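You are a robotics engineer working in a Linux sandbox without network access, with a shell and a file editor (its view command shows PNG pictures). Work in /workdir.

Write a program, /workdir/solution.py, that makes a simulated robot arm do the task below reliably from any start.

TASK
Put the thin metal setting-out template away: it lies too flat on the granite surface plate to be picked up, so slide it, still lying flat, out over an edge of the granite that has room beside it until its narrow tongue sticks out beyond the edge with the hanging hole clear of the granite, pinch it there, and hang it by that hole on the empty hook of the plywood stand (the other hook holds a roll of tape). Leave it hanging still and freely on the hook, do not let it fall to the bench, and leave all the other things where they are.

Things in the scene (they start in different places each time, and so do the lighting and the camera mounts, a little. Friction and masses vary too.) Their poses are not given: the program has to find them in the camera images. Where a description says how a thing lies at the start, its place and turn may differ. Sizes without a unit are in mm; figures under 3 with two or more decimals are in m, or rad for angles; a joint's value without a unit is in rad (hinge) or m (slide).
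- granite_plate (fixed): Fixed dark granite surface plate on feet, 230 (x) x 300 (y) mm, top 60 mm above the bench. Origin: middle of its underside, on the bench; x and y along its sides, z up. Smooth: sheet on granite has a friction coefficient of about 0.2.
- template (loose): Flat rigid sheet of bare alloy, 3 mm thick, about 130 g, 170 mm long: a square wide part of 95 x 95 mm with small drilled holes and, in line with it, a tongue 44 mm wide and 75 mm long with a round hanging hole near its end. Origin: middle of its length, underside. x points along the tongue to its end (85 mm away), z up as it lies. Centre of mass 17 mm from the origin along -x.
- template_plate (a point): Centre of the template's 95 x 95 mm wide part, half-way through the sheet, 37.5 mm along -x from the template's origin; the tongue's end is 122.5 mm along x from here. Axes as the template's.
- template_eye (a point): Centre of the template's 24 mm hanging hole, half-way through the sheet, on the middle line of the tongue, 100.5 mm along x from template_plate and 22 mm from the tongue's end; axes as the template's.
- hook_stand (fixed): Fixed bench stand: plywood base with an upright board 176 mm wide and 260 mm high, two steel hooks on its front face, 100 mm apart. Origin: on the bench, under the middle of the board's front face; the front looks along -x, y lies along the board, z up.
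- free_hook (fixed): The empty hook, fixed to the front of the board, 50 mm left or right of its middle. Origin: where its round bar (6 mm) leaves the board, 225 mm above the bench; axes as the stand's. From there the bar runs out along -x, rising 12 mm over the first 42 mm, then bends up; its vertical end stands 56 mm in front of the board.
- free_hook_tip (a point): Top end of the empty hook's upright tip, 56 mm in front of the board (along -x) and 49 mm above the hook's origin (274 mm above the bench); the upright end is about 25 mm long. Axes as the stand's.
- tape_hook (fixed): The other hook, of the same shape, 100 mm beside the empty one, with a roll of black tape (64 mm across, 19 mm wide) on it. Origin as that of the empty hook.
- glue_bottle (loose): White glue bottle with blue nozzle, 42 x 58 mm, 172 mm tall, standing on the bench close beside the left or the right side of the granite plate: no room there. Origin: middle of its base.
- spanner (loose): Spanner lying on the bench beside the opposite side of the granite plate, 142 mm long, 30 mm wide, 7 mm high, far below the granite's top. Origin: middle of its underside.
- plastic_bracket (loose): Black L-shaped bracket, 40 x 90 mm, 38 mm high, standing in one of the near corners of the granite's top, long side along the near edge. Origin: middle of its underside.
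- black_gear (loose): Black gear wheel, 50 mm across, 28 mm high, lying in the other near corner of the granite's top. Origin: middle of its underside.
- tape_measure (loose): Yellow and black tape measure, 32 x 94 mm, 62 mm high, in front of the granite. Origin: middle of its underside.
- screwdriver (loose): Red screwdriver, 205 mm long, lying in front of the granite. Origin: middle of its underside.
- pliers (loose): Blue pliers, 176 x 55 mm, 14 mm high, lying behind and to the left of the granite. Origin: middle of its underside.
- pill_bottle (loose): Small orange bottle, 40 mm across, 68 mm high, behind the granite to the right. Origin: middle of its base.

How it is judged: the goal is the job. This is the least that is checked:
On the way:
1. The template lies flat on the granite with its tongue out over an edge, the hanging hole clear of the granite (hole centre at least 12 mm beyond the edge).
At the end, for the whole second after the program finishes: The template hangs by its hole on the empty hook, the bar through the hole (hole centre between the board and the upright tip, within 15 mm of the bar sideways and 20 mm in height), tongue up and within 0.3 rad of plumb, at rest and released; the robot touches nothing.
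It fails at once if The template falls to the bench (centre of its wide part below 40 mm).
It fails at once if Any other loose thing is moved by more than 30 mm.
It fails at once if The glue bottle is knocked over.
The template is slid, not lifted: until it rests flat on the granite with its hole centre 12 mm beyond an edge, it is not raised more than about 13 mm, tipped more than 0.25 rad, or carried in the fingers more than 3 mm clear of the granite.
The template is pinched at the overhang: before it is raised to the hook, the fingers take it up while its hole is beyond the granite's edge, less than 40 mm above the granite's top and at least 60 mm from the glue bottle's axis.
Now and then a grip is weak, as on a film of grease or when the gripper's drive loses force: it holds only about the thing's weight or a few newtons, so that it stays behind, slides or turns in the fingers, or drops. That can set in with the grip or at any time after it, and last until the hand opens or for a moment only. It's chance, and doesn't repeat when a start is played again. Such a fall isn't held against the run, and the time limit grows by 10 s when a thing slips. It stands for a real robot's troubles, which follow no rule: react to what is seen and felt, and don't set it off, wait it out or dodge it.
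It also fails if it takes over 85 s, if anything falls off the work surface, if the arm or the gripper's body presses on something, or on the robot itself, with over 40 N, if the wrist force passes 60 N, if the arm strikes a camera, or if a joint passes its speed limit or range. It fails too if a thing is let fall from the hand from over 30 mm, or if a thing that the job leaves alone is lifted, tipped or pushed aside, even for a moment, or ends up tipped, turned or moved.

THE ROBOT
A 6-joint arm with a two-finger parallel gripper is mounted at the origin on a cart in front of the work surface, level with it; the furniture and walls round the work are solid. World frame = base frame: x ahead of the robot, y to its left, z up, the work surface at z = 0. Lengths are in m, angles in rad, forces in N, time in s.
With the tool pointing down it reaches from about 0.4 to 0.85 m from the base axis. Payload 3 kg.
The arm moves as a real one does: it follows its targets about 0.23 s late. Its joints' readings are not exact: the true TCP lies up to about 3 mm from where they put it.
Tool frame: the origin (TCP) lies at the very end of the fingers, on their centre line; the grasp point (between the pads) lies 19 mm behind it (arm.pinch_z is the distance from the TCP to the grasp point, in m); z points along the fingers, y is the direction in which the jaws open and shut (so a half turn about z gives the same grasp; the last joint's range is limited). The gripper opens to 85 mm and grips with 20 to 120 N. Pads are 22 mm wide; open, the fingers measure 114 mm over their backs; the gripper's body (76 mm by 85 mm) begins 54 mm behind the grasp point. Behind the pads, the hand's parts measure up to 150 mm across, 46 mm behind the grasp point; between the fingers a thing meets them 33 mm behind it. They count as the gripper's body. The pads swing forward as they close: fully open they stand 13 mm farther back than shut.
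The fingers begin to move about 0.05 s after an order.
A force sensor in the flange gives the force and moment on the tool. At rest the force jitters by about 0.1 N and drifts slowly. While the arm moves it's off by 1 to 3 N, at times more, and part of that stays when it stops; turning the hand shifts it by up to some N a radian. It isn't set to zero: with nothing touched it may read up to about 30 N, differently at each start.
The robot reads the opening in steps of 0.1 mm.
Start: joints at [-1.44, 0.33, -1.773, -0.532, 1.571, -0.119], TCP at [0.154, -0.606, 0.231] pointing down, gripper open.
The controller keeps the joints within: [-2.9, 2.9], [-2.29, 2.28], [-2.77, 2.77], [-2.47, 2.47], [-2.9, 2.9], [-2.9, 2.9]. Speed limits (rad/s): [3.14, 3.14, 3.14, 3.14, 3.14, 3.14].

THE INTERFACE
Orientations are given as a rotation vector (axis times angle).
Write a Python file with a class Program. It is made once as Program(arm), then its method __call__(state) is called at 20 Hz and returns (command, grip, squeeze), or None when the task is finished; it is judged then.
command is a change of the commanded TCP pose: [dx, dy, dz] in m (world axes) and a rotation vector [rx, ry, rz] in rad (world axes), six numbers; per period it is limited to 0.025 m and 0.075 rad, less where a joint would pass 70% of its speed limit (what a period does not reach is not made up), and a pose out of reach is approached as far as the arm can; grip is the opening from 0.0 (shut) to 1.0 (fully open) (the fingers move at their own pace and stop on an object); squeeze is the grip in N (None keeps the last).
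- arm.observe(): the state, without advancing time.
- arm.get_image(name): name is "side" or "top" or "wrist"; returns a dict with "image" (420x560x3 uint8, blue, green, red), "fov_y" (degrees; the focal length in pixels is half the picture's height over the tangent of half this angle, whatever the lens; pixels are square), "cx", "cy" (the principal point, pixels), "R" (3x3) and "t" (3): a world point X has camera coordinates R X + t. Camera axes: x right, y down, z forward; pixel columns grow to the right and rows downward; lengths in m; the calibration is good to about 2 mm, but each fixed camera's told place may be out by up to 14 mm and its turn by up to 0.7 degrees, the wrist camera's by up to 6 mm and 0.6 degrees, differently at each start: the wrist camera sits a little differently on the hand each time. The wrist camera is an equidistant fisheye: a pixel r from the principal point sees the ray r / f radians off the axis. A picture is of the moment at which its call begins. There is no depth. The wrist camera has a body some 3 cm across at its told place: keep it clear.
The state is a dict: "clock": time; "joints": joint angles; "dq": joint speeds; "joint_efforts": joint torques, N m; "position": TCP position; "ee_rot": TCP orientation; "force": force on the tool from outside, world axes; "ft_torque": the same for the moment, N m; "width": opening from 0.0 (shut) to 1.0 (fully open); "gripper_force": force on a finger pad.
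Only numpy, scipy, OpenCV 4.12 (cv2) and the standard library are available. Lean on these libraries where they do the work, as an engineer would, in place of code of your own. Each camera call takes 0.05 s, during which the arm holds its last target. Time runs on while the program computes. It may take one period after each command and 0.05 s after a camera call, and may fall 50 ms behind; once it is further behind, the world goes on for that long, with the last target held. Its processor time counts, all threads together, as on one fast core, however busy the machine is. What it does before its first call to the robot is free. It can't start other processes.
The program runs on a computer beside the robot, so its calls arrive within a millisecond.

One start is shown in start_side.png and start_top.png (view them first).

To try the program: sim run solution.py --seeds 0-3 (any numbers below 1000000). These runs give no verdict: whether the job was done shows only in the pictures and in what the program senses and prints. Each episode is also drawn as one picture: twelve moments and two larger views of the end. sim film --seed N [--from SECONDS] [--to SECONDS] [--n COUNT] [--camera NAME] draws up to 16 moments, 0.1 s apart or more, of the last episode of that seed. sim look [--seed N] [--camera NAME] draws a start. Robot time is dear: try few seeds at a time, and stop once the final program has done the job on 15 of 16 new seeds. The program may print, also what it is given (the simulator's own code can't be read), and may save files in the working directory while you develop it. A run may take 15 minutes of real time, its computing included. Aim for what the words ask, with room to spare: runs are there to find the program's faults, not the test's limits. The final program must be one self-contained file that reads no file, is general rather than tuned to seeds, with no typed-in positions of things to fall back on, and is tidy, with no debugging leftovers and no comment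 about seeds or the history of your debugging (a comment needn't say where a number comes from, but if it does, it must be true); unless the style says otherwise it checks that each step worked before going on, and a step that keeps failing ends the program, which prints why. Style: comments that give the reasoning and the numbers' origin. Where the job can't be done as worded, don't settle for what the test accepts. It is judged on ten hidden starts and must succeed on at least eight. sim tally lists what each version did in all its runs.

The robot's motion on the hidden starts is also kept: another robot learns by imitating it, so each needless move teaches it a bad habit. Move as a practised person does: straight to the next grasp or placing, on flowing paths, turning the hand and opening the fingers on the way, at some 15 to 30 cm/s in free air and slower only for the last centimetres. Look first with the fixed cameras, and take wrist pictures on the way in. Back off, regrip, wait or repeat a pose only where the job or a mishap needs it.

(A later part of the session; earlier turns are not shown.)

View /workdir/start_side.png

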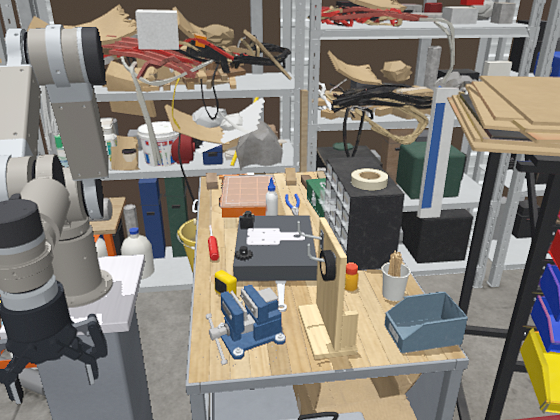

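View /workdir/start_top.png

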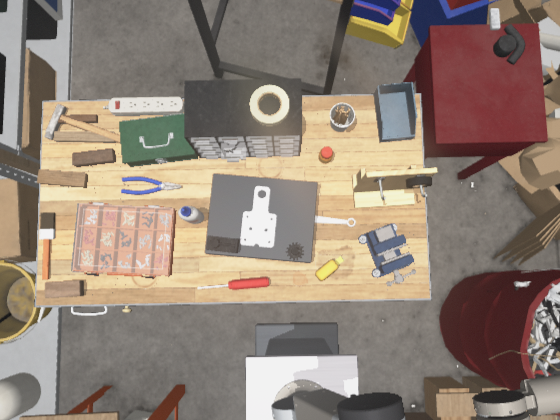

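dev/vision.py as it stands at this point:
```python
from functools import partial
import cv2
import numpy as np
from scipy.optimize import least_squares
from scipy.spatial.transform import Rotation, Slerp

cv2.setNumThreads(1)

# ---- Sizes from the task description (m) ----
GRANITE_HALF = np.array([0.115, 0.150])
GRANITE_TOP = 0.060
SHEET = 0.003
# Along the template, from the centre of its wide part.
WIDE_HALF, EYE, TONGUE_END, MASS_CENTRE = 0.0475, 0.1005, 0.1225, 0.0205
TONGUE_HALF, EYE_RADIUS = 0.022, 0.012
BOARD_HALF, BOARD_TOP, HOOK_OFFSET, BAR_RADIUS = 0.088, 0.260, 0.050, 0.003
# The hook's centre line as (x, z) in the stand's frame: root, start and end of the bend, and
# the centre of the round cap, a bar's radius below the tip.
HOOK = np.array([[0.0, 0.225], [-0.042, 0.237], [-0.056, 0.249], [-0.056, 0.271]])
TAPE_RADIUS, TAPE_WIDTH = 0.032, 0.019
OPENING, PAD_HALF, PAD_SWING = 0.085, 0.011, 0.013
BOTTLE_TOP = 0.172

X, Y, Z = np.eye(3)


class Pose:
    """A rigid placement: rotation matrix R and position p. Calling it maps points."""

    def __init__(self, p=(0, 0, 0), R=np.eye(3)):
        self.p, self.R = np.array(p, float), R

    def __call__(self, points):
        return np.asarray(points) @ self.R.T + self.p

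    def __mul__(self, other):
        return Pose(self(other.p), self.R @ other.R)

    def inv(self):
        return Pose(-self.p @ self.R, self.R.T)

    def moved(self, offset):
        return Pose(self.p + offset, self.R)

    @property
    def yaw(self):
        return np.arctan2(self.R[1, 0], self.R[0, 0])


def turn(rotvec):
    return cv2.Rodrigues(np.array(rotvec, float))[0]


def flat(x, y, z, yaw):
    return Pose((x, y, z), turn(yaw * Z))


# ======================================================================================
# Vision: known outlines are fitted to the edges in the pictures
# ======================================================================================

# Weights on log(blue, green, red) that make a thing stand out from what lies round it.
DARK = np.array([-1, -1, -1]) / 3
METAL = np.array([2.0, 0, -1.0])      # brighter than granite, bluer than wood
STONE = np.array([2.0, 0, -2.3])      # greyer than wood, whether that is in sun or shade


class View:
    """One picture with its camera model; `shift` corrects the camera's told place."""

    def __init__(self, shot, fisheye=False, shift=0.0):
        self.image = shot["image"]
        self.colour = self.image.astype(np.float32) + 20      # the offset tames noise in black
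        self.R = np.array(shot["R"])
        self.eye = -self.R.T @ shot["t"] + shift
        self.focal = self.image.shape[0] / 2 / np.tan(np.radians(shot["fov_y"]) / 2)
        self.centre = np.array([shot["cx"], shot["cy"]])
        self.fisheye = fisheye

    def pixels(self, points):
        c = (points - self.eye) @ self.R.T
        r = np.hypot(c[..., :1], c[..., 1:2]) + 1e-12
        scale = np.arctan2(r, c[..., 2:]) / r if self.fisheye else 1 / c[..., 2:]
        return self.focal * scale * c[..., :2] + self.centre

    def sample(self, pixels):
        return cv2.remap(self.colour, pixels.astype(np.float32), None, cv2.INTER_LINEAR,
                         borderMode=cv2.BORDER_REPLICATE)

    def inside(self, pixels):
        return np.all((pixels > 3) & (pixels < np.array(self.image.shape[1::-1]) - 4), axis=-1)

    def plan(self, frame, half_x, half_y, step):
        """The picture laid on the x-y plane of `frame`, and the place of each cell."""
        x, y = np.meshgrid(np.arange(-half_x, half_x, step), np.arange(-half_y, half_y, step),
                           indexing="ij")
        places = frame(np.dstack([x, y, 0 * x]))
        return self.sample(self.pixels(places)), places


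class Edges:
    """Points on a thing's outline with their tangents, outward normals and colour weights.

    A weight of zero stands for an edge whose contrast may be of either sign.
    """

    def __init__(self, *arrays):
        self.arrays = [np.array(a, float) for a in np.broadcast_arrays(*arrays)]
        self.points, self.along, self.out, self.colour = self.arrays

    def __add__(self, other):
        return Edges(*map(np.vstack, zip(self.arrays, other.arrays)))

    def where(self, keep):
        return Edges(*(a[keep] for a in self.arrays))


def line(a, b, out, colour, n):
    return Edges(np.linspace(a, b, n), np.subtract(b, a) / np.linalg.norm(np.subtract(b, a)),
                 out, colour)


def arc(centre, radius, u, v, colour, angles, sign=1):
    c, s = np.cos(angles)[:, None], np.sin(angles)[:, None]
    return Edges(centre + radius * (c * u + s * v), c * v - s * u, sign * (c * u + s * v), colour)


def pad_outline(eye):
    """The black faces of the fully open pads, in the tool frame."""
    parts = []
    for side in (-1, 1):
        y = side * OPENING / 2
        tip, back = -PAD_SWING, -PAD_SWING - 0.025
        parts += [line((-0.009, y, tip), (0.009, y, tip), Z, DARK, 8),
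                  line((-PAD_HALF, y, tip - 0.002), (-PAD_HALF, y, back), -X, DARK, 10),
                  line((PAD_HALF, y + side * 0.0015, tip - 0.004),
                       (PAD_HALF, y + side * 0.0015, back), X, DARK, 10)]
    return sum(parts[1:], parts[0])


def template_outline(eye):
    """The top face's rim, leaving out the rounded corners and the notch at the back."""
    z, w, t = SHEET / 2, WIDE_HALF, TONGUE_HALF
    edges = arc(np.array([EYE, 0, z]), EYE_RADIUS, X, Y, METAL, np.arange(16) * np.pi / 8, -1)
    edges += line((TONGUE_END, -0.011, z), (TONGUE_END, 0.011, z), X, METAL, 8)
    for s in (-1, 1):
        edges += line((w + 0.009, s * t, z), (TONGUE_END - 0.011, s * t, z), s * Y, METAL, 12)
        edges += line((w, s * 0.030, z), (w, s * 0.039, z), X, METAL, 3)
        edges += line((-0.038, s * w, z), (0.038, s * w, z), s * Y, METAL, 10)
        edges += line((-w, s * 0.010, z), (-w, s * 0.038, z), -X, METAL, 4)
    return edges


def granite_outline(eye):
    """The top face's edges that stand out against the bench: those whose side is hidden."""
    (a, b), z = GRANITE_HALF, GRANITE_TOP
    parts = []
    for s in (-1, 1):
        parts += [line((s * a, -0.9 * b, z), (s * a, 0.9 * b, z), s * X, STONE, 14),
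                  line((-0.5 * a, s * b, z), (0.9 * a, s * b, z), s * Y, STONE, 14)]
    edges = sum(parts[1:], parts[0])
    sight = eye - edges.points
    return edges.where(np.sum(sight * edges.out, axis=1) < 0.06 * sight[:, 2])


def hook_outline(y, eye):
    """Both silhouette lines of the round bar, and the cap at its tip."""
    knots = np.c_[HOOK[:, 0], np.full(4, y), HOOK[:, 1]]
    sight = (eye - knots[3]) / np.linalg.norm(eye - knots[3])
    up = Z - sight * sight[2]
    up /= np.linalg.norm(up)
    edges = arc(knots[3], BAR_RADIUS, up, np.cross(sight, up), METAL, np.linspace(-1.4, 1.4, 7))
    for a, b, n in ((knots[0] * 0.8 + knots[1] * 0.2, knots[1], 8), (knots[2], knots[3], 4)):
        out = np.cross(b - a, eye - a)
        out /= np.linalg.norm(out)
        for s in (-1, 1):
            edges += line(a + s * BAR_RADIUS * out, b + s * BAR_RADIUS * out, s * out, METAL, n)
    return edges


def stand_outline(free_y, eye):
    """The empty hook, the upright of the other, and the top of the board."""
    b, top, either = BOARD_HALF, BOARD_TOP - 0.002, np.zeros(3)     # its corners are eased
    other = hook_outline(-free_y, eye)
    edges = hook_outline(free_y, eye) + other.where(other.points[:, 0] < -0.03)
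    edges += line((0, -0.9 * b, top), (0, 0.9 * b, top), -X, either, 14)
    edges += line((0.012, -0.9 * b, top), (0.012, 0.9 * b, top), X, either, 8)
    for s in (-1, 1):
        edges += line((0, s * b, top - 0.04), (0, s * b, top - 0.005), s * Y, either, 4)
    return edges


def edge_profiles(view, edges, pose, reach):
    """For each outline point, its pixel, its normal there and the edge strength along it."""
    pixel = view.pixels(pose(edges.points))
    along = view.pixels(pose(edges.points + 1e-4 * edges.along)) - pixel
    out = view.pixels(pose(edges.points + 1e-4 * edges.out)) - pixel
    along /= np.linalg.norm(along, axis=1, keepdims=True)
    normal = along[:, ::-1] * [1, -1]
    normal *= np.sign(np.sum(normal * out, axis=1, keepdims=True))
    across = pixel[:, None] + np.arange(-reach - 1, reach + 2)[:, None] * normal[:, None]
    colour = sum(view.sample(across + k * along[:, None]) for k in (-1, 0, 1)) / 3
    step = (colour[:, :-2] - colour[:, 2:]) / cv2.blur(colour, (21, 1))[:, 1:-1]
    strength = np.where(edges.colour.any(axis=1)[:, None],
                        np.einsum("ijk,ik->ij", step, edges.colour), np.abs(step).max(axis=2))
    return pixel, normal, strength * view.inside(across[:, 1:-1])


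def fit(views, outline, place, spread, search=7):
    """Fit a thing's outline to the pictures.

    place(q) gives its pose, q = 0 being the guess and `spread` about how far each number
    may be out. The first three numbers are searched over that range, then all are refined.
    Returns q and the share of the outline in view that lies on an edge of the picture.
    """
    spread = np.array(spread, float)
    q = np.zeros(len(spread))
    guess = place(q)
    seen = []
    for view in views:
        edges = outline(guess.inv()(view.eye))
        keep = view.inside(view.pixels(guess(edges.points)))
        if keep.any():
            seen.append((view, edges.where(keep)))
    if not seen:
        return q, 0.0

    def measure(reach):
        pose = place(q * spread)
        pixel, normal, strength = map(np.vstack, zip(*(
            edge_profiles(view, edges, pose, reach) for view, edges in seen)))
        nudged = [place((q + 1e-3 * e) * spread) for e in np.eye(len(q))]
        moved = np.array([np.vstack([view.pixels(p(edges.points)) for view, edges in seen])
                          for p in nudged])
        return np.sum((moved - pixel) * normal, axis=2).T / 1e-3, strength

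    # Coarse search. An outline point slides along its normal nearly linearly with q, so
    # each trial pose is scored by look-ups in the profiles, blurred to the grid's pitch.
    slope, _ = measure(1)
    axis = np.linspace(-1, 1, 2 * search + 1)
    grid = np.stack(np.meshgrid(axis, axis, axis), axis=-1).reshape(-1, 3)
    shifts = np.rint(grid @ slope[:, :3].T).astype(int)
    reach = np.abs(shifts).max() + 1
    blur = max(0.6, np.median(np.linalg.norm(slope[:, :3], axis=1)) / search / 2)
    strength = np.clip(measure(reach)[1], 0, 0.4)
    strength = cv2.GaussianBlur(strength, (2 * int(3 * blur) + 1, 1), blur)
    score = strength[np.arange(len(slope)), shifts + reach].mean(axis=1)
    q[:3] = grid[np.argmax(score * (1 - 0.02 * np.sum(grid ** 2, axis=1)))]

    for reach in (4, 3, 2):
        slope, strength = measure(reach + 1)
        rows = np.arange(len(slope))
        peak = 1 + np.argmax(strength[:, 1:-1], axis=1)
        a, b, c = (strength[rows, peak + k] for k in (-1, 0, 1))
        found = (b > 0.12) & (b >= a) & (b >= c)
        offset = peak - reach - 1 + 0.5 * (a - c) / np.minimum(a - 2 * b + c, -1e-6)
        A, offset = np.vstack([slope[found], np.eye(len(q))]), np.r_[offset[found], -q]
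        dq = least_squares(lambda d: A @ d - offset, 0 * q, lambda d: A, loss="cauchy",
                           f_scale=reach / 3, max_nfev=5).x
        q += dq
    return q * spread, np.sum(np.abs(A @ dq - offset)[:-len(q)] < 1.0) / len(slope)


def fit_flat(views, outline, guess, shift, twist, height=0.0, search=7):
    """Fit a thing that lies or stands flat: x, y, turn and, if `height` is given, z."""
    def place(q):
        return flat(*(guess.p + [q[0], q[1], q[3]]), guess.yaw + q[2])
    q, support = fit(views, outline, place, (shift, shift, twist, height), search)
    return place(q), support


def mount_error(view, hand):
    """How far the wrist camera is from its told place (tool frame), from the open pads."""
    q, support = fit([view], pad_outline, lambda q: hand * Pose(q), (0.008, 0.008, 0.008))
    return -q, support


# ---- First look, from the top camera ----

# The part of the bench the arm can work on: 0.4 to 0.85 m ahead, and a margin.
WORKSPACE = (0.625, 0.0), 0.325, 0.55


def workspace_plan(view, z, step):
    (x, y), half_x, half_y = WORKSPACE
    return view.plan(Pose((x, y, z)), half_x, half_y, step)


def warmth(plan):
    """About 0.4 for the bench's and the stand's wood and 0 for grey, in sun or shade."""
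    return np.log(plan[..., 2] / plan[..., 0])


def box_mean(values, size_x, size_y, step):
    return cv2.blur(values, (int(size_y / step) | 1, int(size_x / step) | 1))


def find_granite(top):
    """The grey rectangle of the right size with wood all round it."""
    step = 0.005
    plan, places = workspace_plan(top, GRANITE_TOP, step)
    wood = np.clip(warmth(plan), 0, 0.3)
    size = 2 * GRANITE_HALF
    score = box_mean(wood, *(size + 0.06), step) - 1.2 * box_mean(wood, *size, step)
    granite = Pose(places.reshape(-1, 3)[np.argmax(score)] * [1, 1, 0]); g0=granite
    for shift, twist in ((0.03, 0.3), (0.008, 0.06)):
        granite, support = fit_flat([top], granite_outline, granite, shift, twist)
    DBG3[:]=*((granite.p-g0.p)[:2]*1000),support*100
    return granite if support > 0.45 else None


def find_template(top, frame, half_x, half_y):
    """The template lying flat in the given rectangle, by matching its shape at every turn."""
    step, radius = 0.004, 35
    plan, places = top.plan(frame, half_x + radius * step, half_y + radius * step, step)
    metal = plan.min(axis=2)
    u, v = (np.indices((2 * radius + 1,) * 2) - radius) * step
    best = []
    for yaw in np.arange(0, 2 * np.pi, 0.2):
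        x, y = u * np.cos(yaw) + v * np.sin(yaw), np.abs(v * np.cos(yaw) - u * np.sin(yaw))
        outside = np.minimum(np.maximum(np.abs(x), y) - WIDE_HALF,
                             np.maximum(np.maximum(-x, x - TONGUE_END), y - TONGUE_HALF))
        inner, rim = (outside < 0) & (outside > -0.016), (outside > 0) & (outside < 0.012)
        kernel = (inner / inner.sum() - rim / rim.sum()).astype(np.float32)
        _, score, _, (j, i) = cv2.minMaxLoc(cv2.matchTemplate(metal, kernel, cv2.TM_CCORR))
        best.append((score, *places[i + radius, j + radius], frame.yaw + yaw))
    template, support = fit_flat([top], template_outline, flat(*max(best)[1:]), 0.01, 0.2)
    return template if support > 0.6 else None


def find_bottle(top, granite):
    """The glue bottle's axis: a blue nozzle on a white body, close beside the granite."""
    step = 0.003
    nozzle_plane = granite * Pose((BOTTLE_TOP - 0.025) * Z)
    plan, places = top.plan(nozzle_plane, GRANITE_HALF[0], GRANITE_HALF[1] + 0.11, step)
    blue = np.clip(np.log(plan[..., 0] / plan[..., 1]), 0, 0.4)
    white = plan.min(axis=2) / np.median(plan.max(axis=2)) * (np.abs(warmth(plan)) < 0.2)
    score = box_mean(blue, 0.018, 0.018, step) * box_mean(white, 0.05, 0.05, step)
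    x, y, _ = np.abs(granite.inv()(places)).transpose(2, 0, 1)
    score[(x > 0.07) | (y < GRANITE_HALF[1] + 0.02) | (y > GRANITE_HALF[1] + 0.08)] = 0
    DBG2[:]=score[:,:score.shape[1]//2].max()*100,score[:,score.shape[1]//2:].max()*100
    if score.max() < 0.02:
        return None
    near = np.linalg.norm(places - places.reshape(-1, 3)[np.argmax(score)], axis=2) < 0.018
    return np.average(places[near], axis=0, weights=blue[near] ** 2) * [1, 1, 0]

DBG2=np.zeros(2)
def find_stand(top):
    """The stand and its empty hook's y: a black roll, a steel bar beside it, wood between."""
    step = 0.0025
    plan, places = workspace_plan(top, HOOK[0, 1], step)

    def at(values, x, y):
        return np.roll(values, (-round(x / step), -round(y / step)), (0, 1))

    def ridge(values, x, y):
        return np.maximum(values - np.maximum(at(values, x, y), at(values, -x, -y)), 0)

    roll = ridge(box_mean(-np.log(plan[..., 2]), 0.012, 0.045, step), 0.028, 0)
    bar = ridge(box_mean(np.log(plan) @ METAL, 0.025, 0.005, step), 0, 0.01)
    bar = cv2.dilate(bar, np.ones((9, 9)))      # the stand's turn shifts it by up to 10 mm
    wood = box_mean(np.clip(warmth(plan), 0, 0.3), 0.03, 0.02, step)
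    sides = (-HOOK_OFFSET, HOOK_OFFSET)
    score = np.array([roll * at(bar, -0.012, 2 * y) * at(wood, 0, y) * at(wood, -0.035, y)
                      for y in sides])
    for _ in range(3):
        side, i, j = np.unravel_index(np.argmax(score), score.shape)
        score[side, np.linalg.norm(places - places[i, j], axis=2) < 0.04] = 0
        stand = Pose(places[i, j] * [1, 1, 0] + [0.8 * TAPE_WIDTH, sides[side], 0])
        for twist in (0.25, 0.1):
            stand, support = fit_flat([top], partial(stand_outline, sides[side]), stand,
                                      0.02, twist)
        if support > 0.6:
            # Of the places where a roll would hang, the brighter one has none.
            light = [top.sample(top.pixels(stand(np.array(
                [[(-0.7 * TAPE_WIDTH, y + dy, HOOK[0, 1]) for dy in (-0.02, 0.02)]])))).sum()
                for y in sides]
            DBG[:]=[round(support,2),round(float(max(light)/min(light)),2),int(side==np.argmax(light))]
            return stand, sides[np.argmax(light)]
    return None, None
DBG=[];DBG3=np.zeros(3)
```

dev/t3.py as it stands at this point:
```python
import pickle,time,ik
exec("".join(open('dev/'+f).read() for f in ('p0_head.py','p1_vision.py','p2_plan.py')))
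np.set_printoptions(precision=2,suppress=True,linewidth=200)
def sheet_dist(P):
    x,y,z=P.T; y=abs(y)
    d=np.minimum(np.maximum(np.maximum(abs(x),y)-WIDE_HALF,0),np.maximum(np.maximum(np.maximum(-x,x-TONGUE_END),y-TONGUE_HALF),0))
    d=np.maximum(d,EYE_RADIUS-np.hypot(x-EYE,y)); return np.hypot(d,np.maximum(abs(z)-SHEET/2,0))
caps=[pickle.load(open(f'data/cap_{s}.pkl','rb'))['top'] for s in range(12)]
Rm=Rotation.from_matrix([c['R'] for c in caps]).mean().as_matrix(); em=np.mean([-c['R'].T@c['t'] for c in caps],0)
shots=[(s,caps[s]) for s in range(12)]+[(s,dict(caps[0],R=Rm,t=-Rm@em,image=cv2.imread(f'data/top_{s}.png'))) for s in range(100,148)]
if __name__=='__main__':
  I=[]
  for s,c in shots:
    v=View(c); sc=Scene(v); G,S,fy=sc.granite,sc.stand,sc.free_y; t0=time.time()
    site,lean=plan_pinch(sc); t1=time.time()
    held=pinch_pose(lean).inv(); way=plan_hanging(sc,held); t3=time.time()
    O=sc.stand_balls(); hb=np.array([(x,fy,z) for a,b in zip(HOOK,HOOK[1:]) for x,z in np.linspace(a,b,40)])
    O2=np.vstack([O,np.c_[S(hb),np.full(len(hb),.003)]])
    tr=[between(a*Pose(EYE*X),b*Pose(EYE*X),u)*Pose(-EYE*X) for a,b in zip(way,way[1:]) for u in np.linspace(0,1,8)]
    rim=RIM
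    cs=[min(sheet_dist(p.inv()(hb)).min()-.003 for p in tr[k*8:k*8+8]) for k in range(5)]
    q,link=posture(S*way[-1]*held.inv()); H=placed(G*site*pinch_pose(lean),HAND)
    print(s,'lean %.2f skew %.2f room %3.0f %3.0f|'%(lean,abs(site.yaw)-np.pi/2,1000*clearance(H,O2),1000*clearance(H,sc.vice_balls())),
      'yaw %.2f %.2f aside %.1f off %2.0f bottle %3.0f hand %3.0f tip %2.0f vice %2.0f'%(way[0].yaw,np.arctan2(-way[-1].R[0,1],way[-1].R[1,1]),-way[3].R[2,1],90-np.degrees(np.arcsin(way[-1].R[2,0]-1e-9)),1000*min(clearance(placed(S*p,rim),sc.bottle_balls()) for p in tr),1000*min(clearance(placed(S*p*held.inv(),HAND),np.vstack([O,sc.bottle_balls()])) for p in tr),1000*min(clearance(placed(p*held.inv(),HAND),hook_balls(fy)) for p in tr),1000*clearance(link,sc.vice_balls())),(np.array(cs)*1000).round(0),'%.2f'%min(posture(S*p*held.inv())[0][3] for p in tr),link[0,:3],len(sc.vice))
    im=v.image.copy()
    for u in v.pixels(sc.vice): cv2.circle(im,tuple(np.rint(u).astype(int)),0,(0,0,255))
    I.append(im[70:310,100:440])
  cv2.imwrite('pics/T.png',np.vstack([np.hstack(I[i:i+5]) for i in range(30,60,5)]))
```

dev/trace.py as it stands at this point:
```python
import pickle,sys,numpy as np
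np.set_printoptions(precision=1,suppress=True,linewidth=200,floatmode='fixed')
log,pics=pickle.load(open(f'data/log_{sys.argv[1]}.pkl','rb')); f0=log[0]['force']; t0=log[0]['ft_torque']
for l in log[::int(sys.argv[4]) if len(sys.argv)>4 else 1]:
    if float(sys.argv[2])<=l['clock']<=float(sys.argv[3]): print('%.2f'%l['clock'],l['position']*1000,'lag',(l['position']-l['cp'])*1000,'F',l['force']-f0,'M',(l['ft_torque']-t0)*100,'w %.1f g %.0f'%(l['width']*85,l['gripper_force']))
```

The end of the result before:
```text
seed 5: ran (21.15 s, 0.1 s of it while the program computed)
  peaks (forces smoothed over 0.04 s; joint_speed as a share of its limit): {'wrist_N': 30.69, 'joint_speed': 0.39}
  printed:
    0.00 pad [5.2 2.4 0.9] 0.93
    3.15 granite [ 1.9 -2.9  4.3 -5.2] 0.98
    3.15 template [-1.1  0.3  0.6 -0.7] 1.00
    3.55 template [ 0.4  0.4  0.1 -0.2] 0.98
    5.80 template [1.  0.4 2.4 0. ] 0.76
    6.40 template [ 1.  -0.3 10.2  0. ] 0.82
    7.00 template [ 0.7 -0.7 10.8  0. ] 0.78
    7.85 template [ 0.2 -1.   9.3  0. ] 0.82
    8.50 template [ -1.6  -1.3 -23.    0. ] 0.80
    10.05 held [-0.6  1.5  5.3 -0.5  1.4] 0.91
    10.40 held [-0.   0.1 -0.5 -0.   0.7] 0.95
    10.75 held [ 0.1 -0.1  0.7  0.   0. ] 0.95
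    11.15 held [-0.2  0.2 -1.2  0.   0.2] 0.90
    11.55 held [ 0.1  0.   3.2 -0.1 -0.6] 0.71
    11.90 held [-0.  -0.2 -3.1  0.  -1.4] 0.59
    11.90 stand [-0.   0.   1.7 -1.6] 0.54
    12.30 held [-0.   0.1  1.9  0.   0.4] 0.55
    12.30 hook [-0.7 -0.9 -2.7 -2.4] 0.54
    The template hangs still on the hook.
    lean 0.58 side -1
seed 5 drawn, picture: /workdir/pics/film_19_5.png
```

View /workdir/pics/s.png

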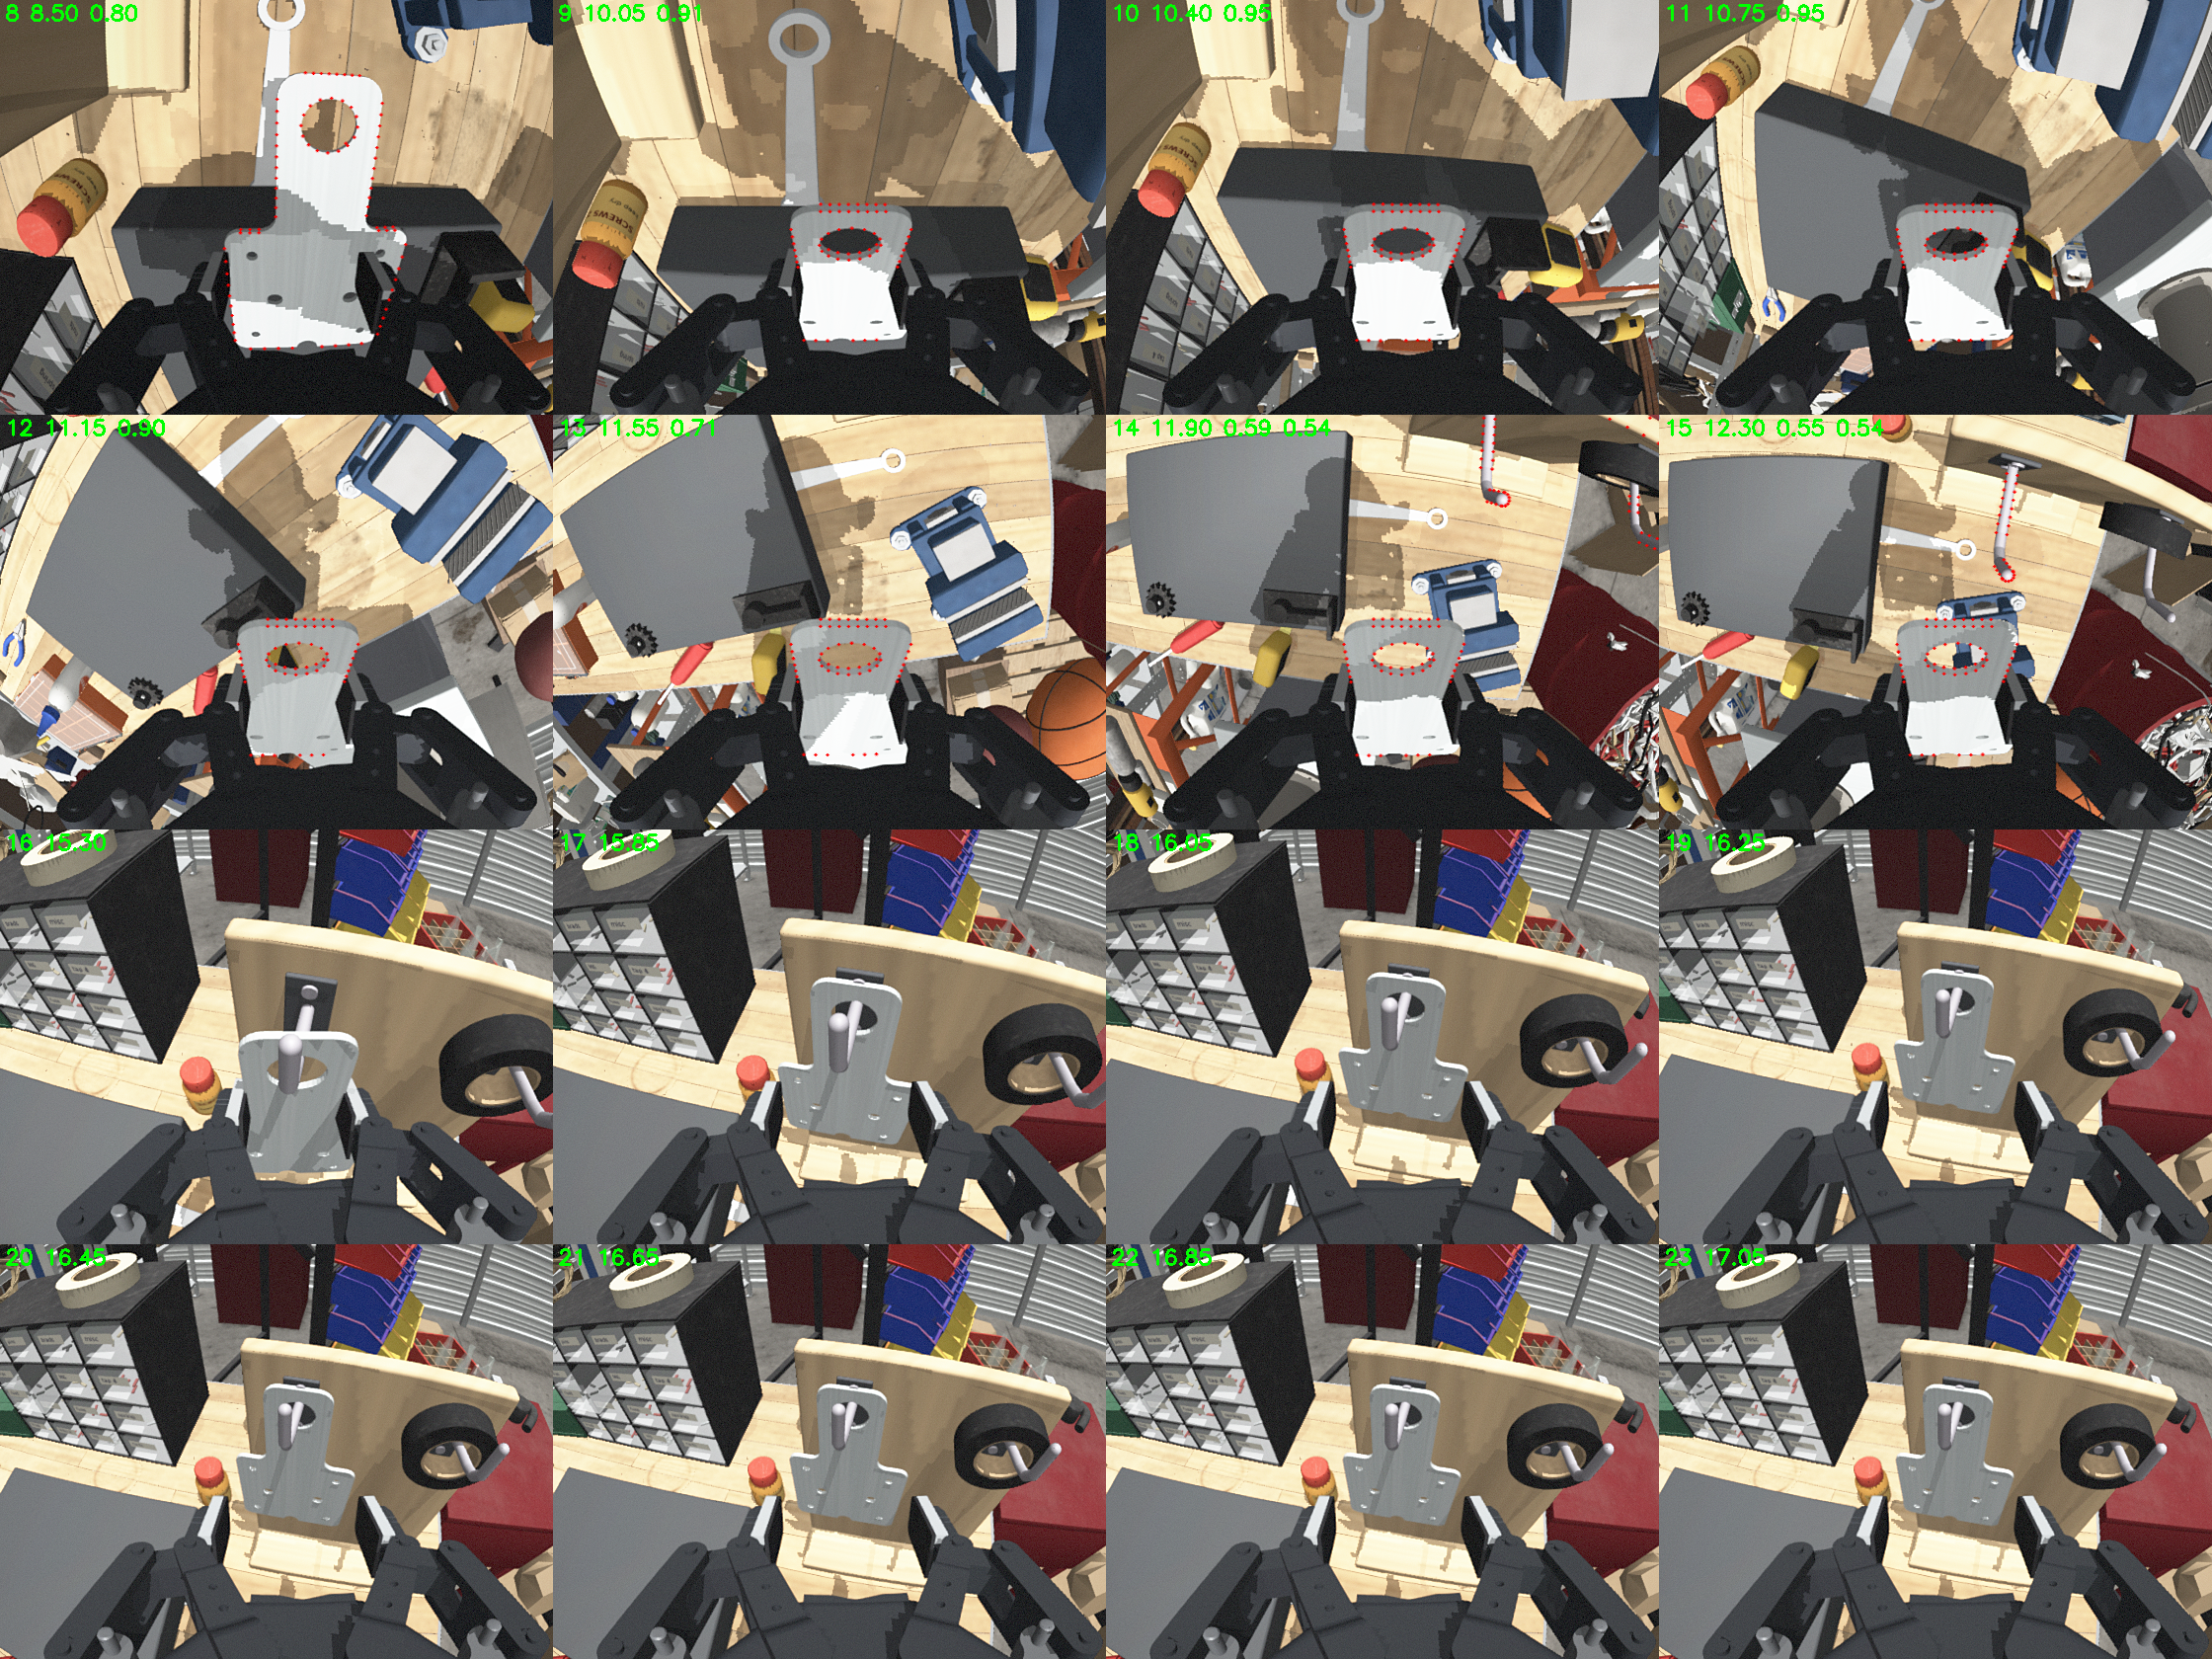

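```bash
cd /workdir; python3 - <<'E'
s=open('dev/p1_vision.py').read()
a=s.index('# Weights on log'); b=s.index('class View')
s=s[:a]+'''# How a thing stands out from what lies round it: two sets of weights on the relative step in
# (blue, green, red) across its outline, of which the better one counts.
BRIGHTER = np.full(3, 1 / 3)
GREYER = np.array([2.0, 0, -2.3])       # than wood, whichever of the two is in the shade
DARK, STONE, METAL, EITHER = (np.r_[a, b] for a, b in (
    (-BRIGHTER, -BRIGHTER), (GREYER, GREYER), ((1.4, 0, -0.4), GREYER), (BRIGHTER, -BRIGHTER)))


'''+s[b:]
s=s.replace('''colour weights.

    A weight of zero stands for an edge whose contrast may be of either sign.
    """

    def __init__(self, *arrays):
        self.arrays = [np.array(a, float) for a in np.broadcast_arrays(*arrays)]
''','''colour weights."""

    def __init__(self, points, *others):
        self.arrays = [np.ones((len(points), 1)) * a for a in (points, *others)]
''')
s=s.replace('''    strength = np.where(edges.colour.any(axis=1)[:, None],
                        np.einsum("ijk,ik->ij", step, edges.colour), np.abs(step).max(axis=2))
''','''    strength = np.einsum("ijk,ilk->lij", step, edges.colour.reshape(-1, 2, 3)).max(axis=0)
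''')
s=s.replace("b, top, either = BOARD_HALF, BOARD_TOP - 0.002, np.zeros(3)     # its","b, top = BOARD_HALF, BOARD_TOP - 0.002      # its").replace(", either,",", EITHER,")
s=s.replace("np.log(plan) @ METAL","np.log(plan) @ (2, 0, -1)")
open('dev/p1_vision.py','w').write(s)
E
cat > dev/t4.py <<'E'
import pickle,sys
exec("".join(open('dev/'+f).read() for f in ('p0_head.py','p1_vision.py','p2_plan.py')))
np.set_printoptions(precision=1,suppress=True,linewidth=200)
log,pics=pickle.load(open(f'data/log_{sys.argv[1]}.pkl','rb'))
H=lambda p:Pose(p['st']['position'],turn(p['st']['ee_rot']))
m,_=mount_error(View(pics[0],True),H(pics[0])); V=lambda p:View(p,True,H(p).R@m)
sc=Scene(View(pics[1])); G,s=fit_flat([V(pics[2])],granite_outline,sc.granite,.03,.05,.004); sc.correct(G); print(s)
held=pinch_pose(float(sys.argv[2])).inv()
for p in pics[9:16]:
    pv=held(PINCH_AT*X); q,s=fit([V(p)],held_outline,lambda q:H(p)*Pose(pv+(q[0],q[3],q[1]),turn((0,q[2],q[4])))*Pose(-pv)*held,(.003,.003,.06,.002,.02),4); print('held',q*1000,s)
S,s=fit_flat([V(pics[14])],partial(stand_outline,sc.free_y),sc.stand,.012,.05,.003); print(S.p*1000,s)
for vs in ([14],[15],[14,15]):
    S2,s=fit_flat([V(pics[i]) for i in vs],partial(hook_outline,sc.free_y),S,.004,.01,.002); print(vs,S2((-.056,sc.free_y,.274))*1000,s)
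for p in pics[17:]:
    def place(q):
        x=-.027+q[0]; return S2*Pose((x,sc.free_y+q[4],.225-x*12/42-.009+q[5]),turn(q[3]*X)@turn(q[2]*Z)@turn(-(np.pi/2+q[1])*Y))*Pose(-EYE*X)
    q,s=fit([V(p)],template_outline,place,(.018,.2,.3,.05,.003,.003)); print('%.2f'%p['st']['clock'],q*1000,'%.2f'%s,place(q)(MASS_CENTRE*X)*1000)
E
OMP_NUM_THREADS=1 python3 dev/t4.py 5 .58; python3 dev/trace.py 5 4.9 8.2 3 | cut -c1-200;  python3 dev/trace.py 5 12.6 16 3; OMP_NUM_THREADS=1 python3 dev/t3.py | wc -l
```

```text
0.9777777777777777
held [-0.4  2.6  3.9  0.   2.2] 0.9137931034482759
held [-0.4  2.7  3.5 -0.   2. ] 0.9482758620689655
held [-0.4  2.6  4.3 -0.   2.2] 0.9482758620689655
held [-0.5  2.7  3.3  0.   2.1] 0.8793103448275862
held [-0.5  2.9  6.3 -0.   1.4] 0.7241379310344828
held [-0.5  2.8  2.7 -0.   1.1] 0.6379310344827587
held [-0.2  2.4  4.1  0.1 -0.7] 0.603448275862069
[ 658.  -235.7   -1.6] 0.725
[14] [ 602.  -187.3  266.6] 0.896551724137931
[15] [ 601.8 -186.   270.9] 0.9354838709677419
[14, 15] [ 602.  -185.8  271.4] 0.8666666666666667
15.85 [ 25.2 -51.3  -4.5   1.5   0.5  -0.2] 0.82 [ 652.1 -185.6  133.8]
16.05 [  25.2 -269.3  -57.1  -32.2    0.    -2.3] 0.38 [ 634.9 -187.3  134.5]
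16.25 [ 25.8  -6.4  -8.8 -13.4   0.2   0. ] 0.82 [ 656.3 -187.1  133.7]
16.45 [ 25.7  -5.4 -11.2  -9.9   0.2   0.1] 0.79 [ 656.3 -186.8  133.8]
16.65 [25.8 -5.7 -9.  -9.8  0.2  0. ] 0.86 [ 656.3 -186.8  133.7]
16.85 [ 25.7  -5.2 -10.7  -9.8   0.2   0. ] 0.81 [ 656.4 -186.8  133.8]
17.05 [ 25.7  -5.3  -8.1 -10.    0.2   0.1] 0.83 [ 656.3 -186.8  133.8]
17.25 [ 26.   -6.5  -6.3 -10.8   0.2  -0.1] 0.80 [ 656.5 -186.8  133.5]
17.45 [ 25.8  -5.4 -11.2 -10.    0.2   0.1] 0.82 [ 656.4 -186.8  133.8]
17.65 [ 25.7  -5.5 -10.4 -10.1   0.2   0.1] 0.83 [ 656.3 -186.8  133.8]
17.85 [ 25.8  -5.  -12.2  -9.3   0.2  -0.1] 0.81 [ 656.4 -186.7  133.7]
18.05 [ 25.8  -5.8  -7.4 -10.1   0.2   0. ] 0.84 [ 656.4 -186.8  133.7]
18.25 [ 25.8  -5.6  -8.  -10.2   0.2   0. ] 0.85 [ 656.4 -186.8  133.7]
18.45 [ 25.8  -5.5  -7.9 -10.1   0.2  -0. ] 0.83 [ 656.4 -186.8  133.7]
18.65 [ 25.7  -5.2 -11.6  -9.8   0.2   0.1] 0.82 [ 656.4 -186.8  133.8]
18.85 [ 25.7  -4.4 -10.  -10.    0.2   0.1] 0.82 [ 656.4 -186.8  133.8]
19.05 [25.7 -5.5 -7.8 -9.9  0.2  0.1] 0.84 [ 656.3 -186.8  133.9]
19.25 [ 25.7  -5.1  -8.1 -10.1   0.2   0.1] 0.85 [ 656.3 -186.8  133.8]
19.45 [ 25.7  -5.2 -14.6  -9.7   0.2   0.2] 0.80 [ 656.3 -186.8  133.9]
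19.65 [ 25.7  -5.3 -11.1  -9.8   0.2   0. ] 0.82 [ 656.4 -186.8  133.8]
4.95 [517.3  76.1  59.2] lag [-4.5 -1.5  2.6] F [-1.9 -2.4  0.3] M [-13.7   3.4  63.3] w 52.0 g 0
5.10 [519.9  76.8  58.1] lag [-4.7 -1.5  2.3] F [-1.5 -2.0  1.1] M [-17.8   7.2  61.2] w 52.0 g 1
5.25 [524.0  76.9  58.7] lag [-6.5  4.0  3.0] F [-3.4 -0.6 21.1] M [-42.5  32.9  60.9] w 47.0 g 16
5.40 [528.2  77.4  58.9] lag [-11.2   6.1   3.0] F [-5.5 -2.6 22.4] M [-92.0  60.9  59.1] w 46.3 g 17
5.55 [534.6  77.5  58.9] lag [-13.7   8.5   2.9] F [-3.6 -1.7 22.0] M [-90.1  41.8  63.6] w 46.3 g 17
5.70 [543.0  75.7  59.0] lag [-12.3   8.1   2.9] F [-3.1 -2.0 21.6] M [-83.3  37.5  61.7] w 46.3 g 17
5.90 [553.1  71.8  59.1] lag [-9.5 12.2  2.8] F [-2.8 -0.8 20.9] M [-67.2  38.8  55.5] w 46.3 g 17
6.05 [559.1  67.9  59.2] lag [-9.1 16.7  2.8] F [-1.3 -0.2 20.3] M [-52.9  39.2  49.7] w 46.3 g 17
6.20 [565.1  61.2  59.3] lag [-8.1 20.3  2.8] F [-2.7  1.0 20.0] M [-31.5  49.3  43.7] w 46.3 g 16
6.35 [570.6  52.6  59.3] lag [-6.3 23.3  2.8] F [-1.3  1.1 19.1] M [-21.4  52.3  35.5] w 46.3 g 16
6.55 [576.3  39.2  59.4] lag [-3.0 26.7  2.8] F [-1.8  2.2 18.6] M [-2.4 56.6 30.2] w 46.3 g 16
6.70 [579.3  27.2  59.4] lag [-2.2 28.0 -2.9] F [-0.4  3.2 19.5] M [ 5.8 46.2 20.5] w 46.2 g 15
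6.85 [580.5  14.1  59.4] lag [ 5.2 27.4  0.7] F [ 1.0  3.7 19.7] M [18.6 45.9 17.0] w 46.2 g 16
7.00 [580.4   1.3  59.4] lag [ 6.0 32.5 -1.9] F [ 1.1  4.6 25.8] M [38.2 59.6 12.2] w 46.2 g 19
7.20 [578.9 -15.8  59.5] lag [ 8.1 28.5 -1.7] F [ 0.0  3.3 15.6] M [31.2 32.8  6.1] w 46.2 g 12
7.35 [575.9 -29.4  59.4] lag [ 9.6 27.7 -1.8] F [ 1.6  3.8 19.2] M [47.4 34.1 -2.2] w 46.2 g 14
7.50 [572.2 -42.8  59.5] lag [ 9.4 22.7 -1.8] F [ 3.0  2.7 14.9] M [44.0 25.9 -7.6] w 46.2 g 12
7.65 [568.3 -54.2  59.5] lag [ 6.4 13.4 -1.7] F [ 2.0  2.2 14.1] M [41.8 23.8 -8.3] w 46.2 g 12
7.80 [565.7 -60.9  59.5] lag [ 3.8  6.8 -1.7] F [ 1.6  2.5 14.3] M [44.1 26.9 -7.0] w 46.2 g 11
8.00 [564.7 -63.4  59.5] lag [ 3.8  1.3 -4.4] F [ 2.0  1.9 13.7] M [24.0 30.5 -3.8] w 46.2 g 11
8.15 [563.1 -63.0  59.3] lag [  4.8   7.9 -12.7] F [ 1.4  0.1 -0.1] M [  5.0 -11.6  -3.2] w 59.2 g 0
12.60 [ 569.7 -182.6  265.1] lag [-5.9  8.5  4.6] F [-0.4 -2.5 -0.2] M [ -6.2 -15.9  68.2] w 41.9 g 51
12.75 [ 574.2 -187.4  262.2] lag [-1.4  3.6  2.3] F [-1.2 -2.1 -1.1] M [ -6.9 -14.5  66.8] w 41.9 g 51
12.90 [ 575.4 -189.9  261.2] lag [-0.2  1.2  5.6] F [-0.7 -2.3 -1.1] M [ -8.6 -19.1  64.3] w 41.9 g 51
13.05 [ 576.5 -191.3  260.4] lag [ 1.0 -0.2 13.0] F [-1.1 -2.1 -1.2] M [ -7.3 -15.2  63.6] w 41.9 g 51
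13.20 [ 578.0 -192.3  257.2] lag [ 1.4 -3.2 18.5] F [-0.0 -2.0 -1.4] M [ -9.0 -21.1  62.4] w 41.9 g 51
13.35 [ 576.7 -192.0  247.5] lag [-1.4 -3.2 17.7] F [-0.8 -2.5 -0.6] M [ -9.2 -15.6  68.3] w 41.9 g 51
13.50 [ 577.3 -191.4  238.2] lag [-3.8 -3.0 17.3] F [-0.8 -2.7 -0.6] M [ -9.7 -14.7  64.7] w 41.9 g 51
13.65 [ 579.7 -190.9  229.0] lag [-6.6 -3.0 15.2] F [-1.3 -2.5 -0.8] M [-9.9 -6.4 61.0] w 41.9 g 51
13.80 [ 583.7 -190.6  220.4] lag [-9.8 -3.2 12.0] F [-1.3 -2.7 -1.1] M [-16.4   0.3  56.8] w 41.9 g 51
13.95 [ 589.6 -190.2  213.3] lag [-11.2  -3.4  10.0] F [-2.0 -2.9 -0.9] M [-20.6  18.2  52.9] w 41.9 g 51
14.10 [ 596.6 -189.8  207.5] lag [-10.7  -3.6   7.6] F [-3.2 -1.6 -1.5] M [-19.9  30.4  44.7] w 41.9 g 51
14.25 [ 603.6 -189.3  202.9] lag [-9.5 -3.8  4.7] F [-1.9 -3.0 -2.3] M [-31.9  41.4  38.1] w 41.9 g 51
14.40 [ 610.0 -188.8  199.9] lag [-8.7 -4.0  3.3] F [-2.6 -3.7 -1.6] M [-37.4  53.2  33.3] w 41.9 g 51
14.55 [ 616.1 -188.4  198.3] lag [-10.6  -2.4  -0.3] F [-3.7 -3.6 -2.7] M [-40.3  70.3  28.1] w 41.9 g 51
14.70 [ 622.8 -188.4  198.1] lag [-8.3 -3.1  1.9] F [-3.1 -3.9 -2.7] M [-43.4  70.7  16.0] w 41.9 g 51
14.85 [ 626.9 -187.2  195.0] lag [-5.1 -2.3  5.6] F [-3.6 -3.3 -2.7] M [-33.2  86.1  15.0] w 41.9 g 51
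15.00 [ 630.9 -186.8  192.4] lag [-3.3 -2.2  4.3] F [-3.0 -3.3 -3.9] M [-39.7  95.3   3.8] w 41.9 g 51
15.15 [ 632.2 -186.2  188.4] lag [-2.2 -1.7  0.4] F [-3.0 -2.9 -4.3] M [-37.8  99.3   0.4] w 41.9 g 51
15.30 [ 632.9 -185.4  187.7] lag [-1.5 -0.8 -0.2] F [-0.5 -4.5  2.9] M [-20.2 -29.5 -22.3] w 41.9 g 51
15.50 [ 633.0 -185.2  186.5] lag [ 1.7 -0.0 -3.6] F [-4.0 -4.0 -3.3] M [-36.3  90.0  -2.3] w 55.1 g 0
15.65 [ 633.0 -185.3  187.8] lag [ 13.9   2.2 -10.5] F [-3.0 -3.5 -3.5] M [-36.6  83.9  -2.8] w 62.0 g 0
15.80 [ 627.4 -186.9  190.4] lag [ 26.7   4.2 -20.3] F [-2.3 -3.2 -4.9] M [-35.9  89.3  -1.4] w 62.0 g 0
16.00 [ 609.9 -190.5  203.2] lag [ 23.6   3.3 -17.2] F [-3.2 -4.2 -3.8] M [-39.3  87.7  -4.8] w 62.0 g 0
60
```

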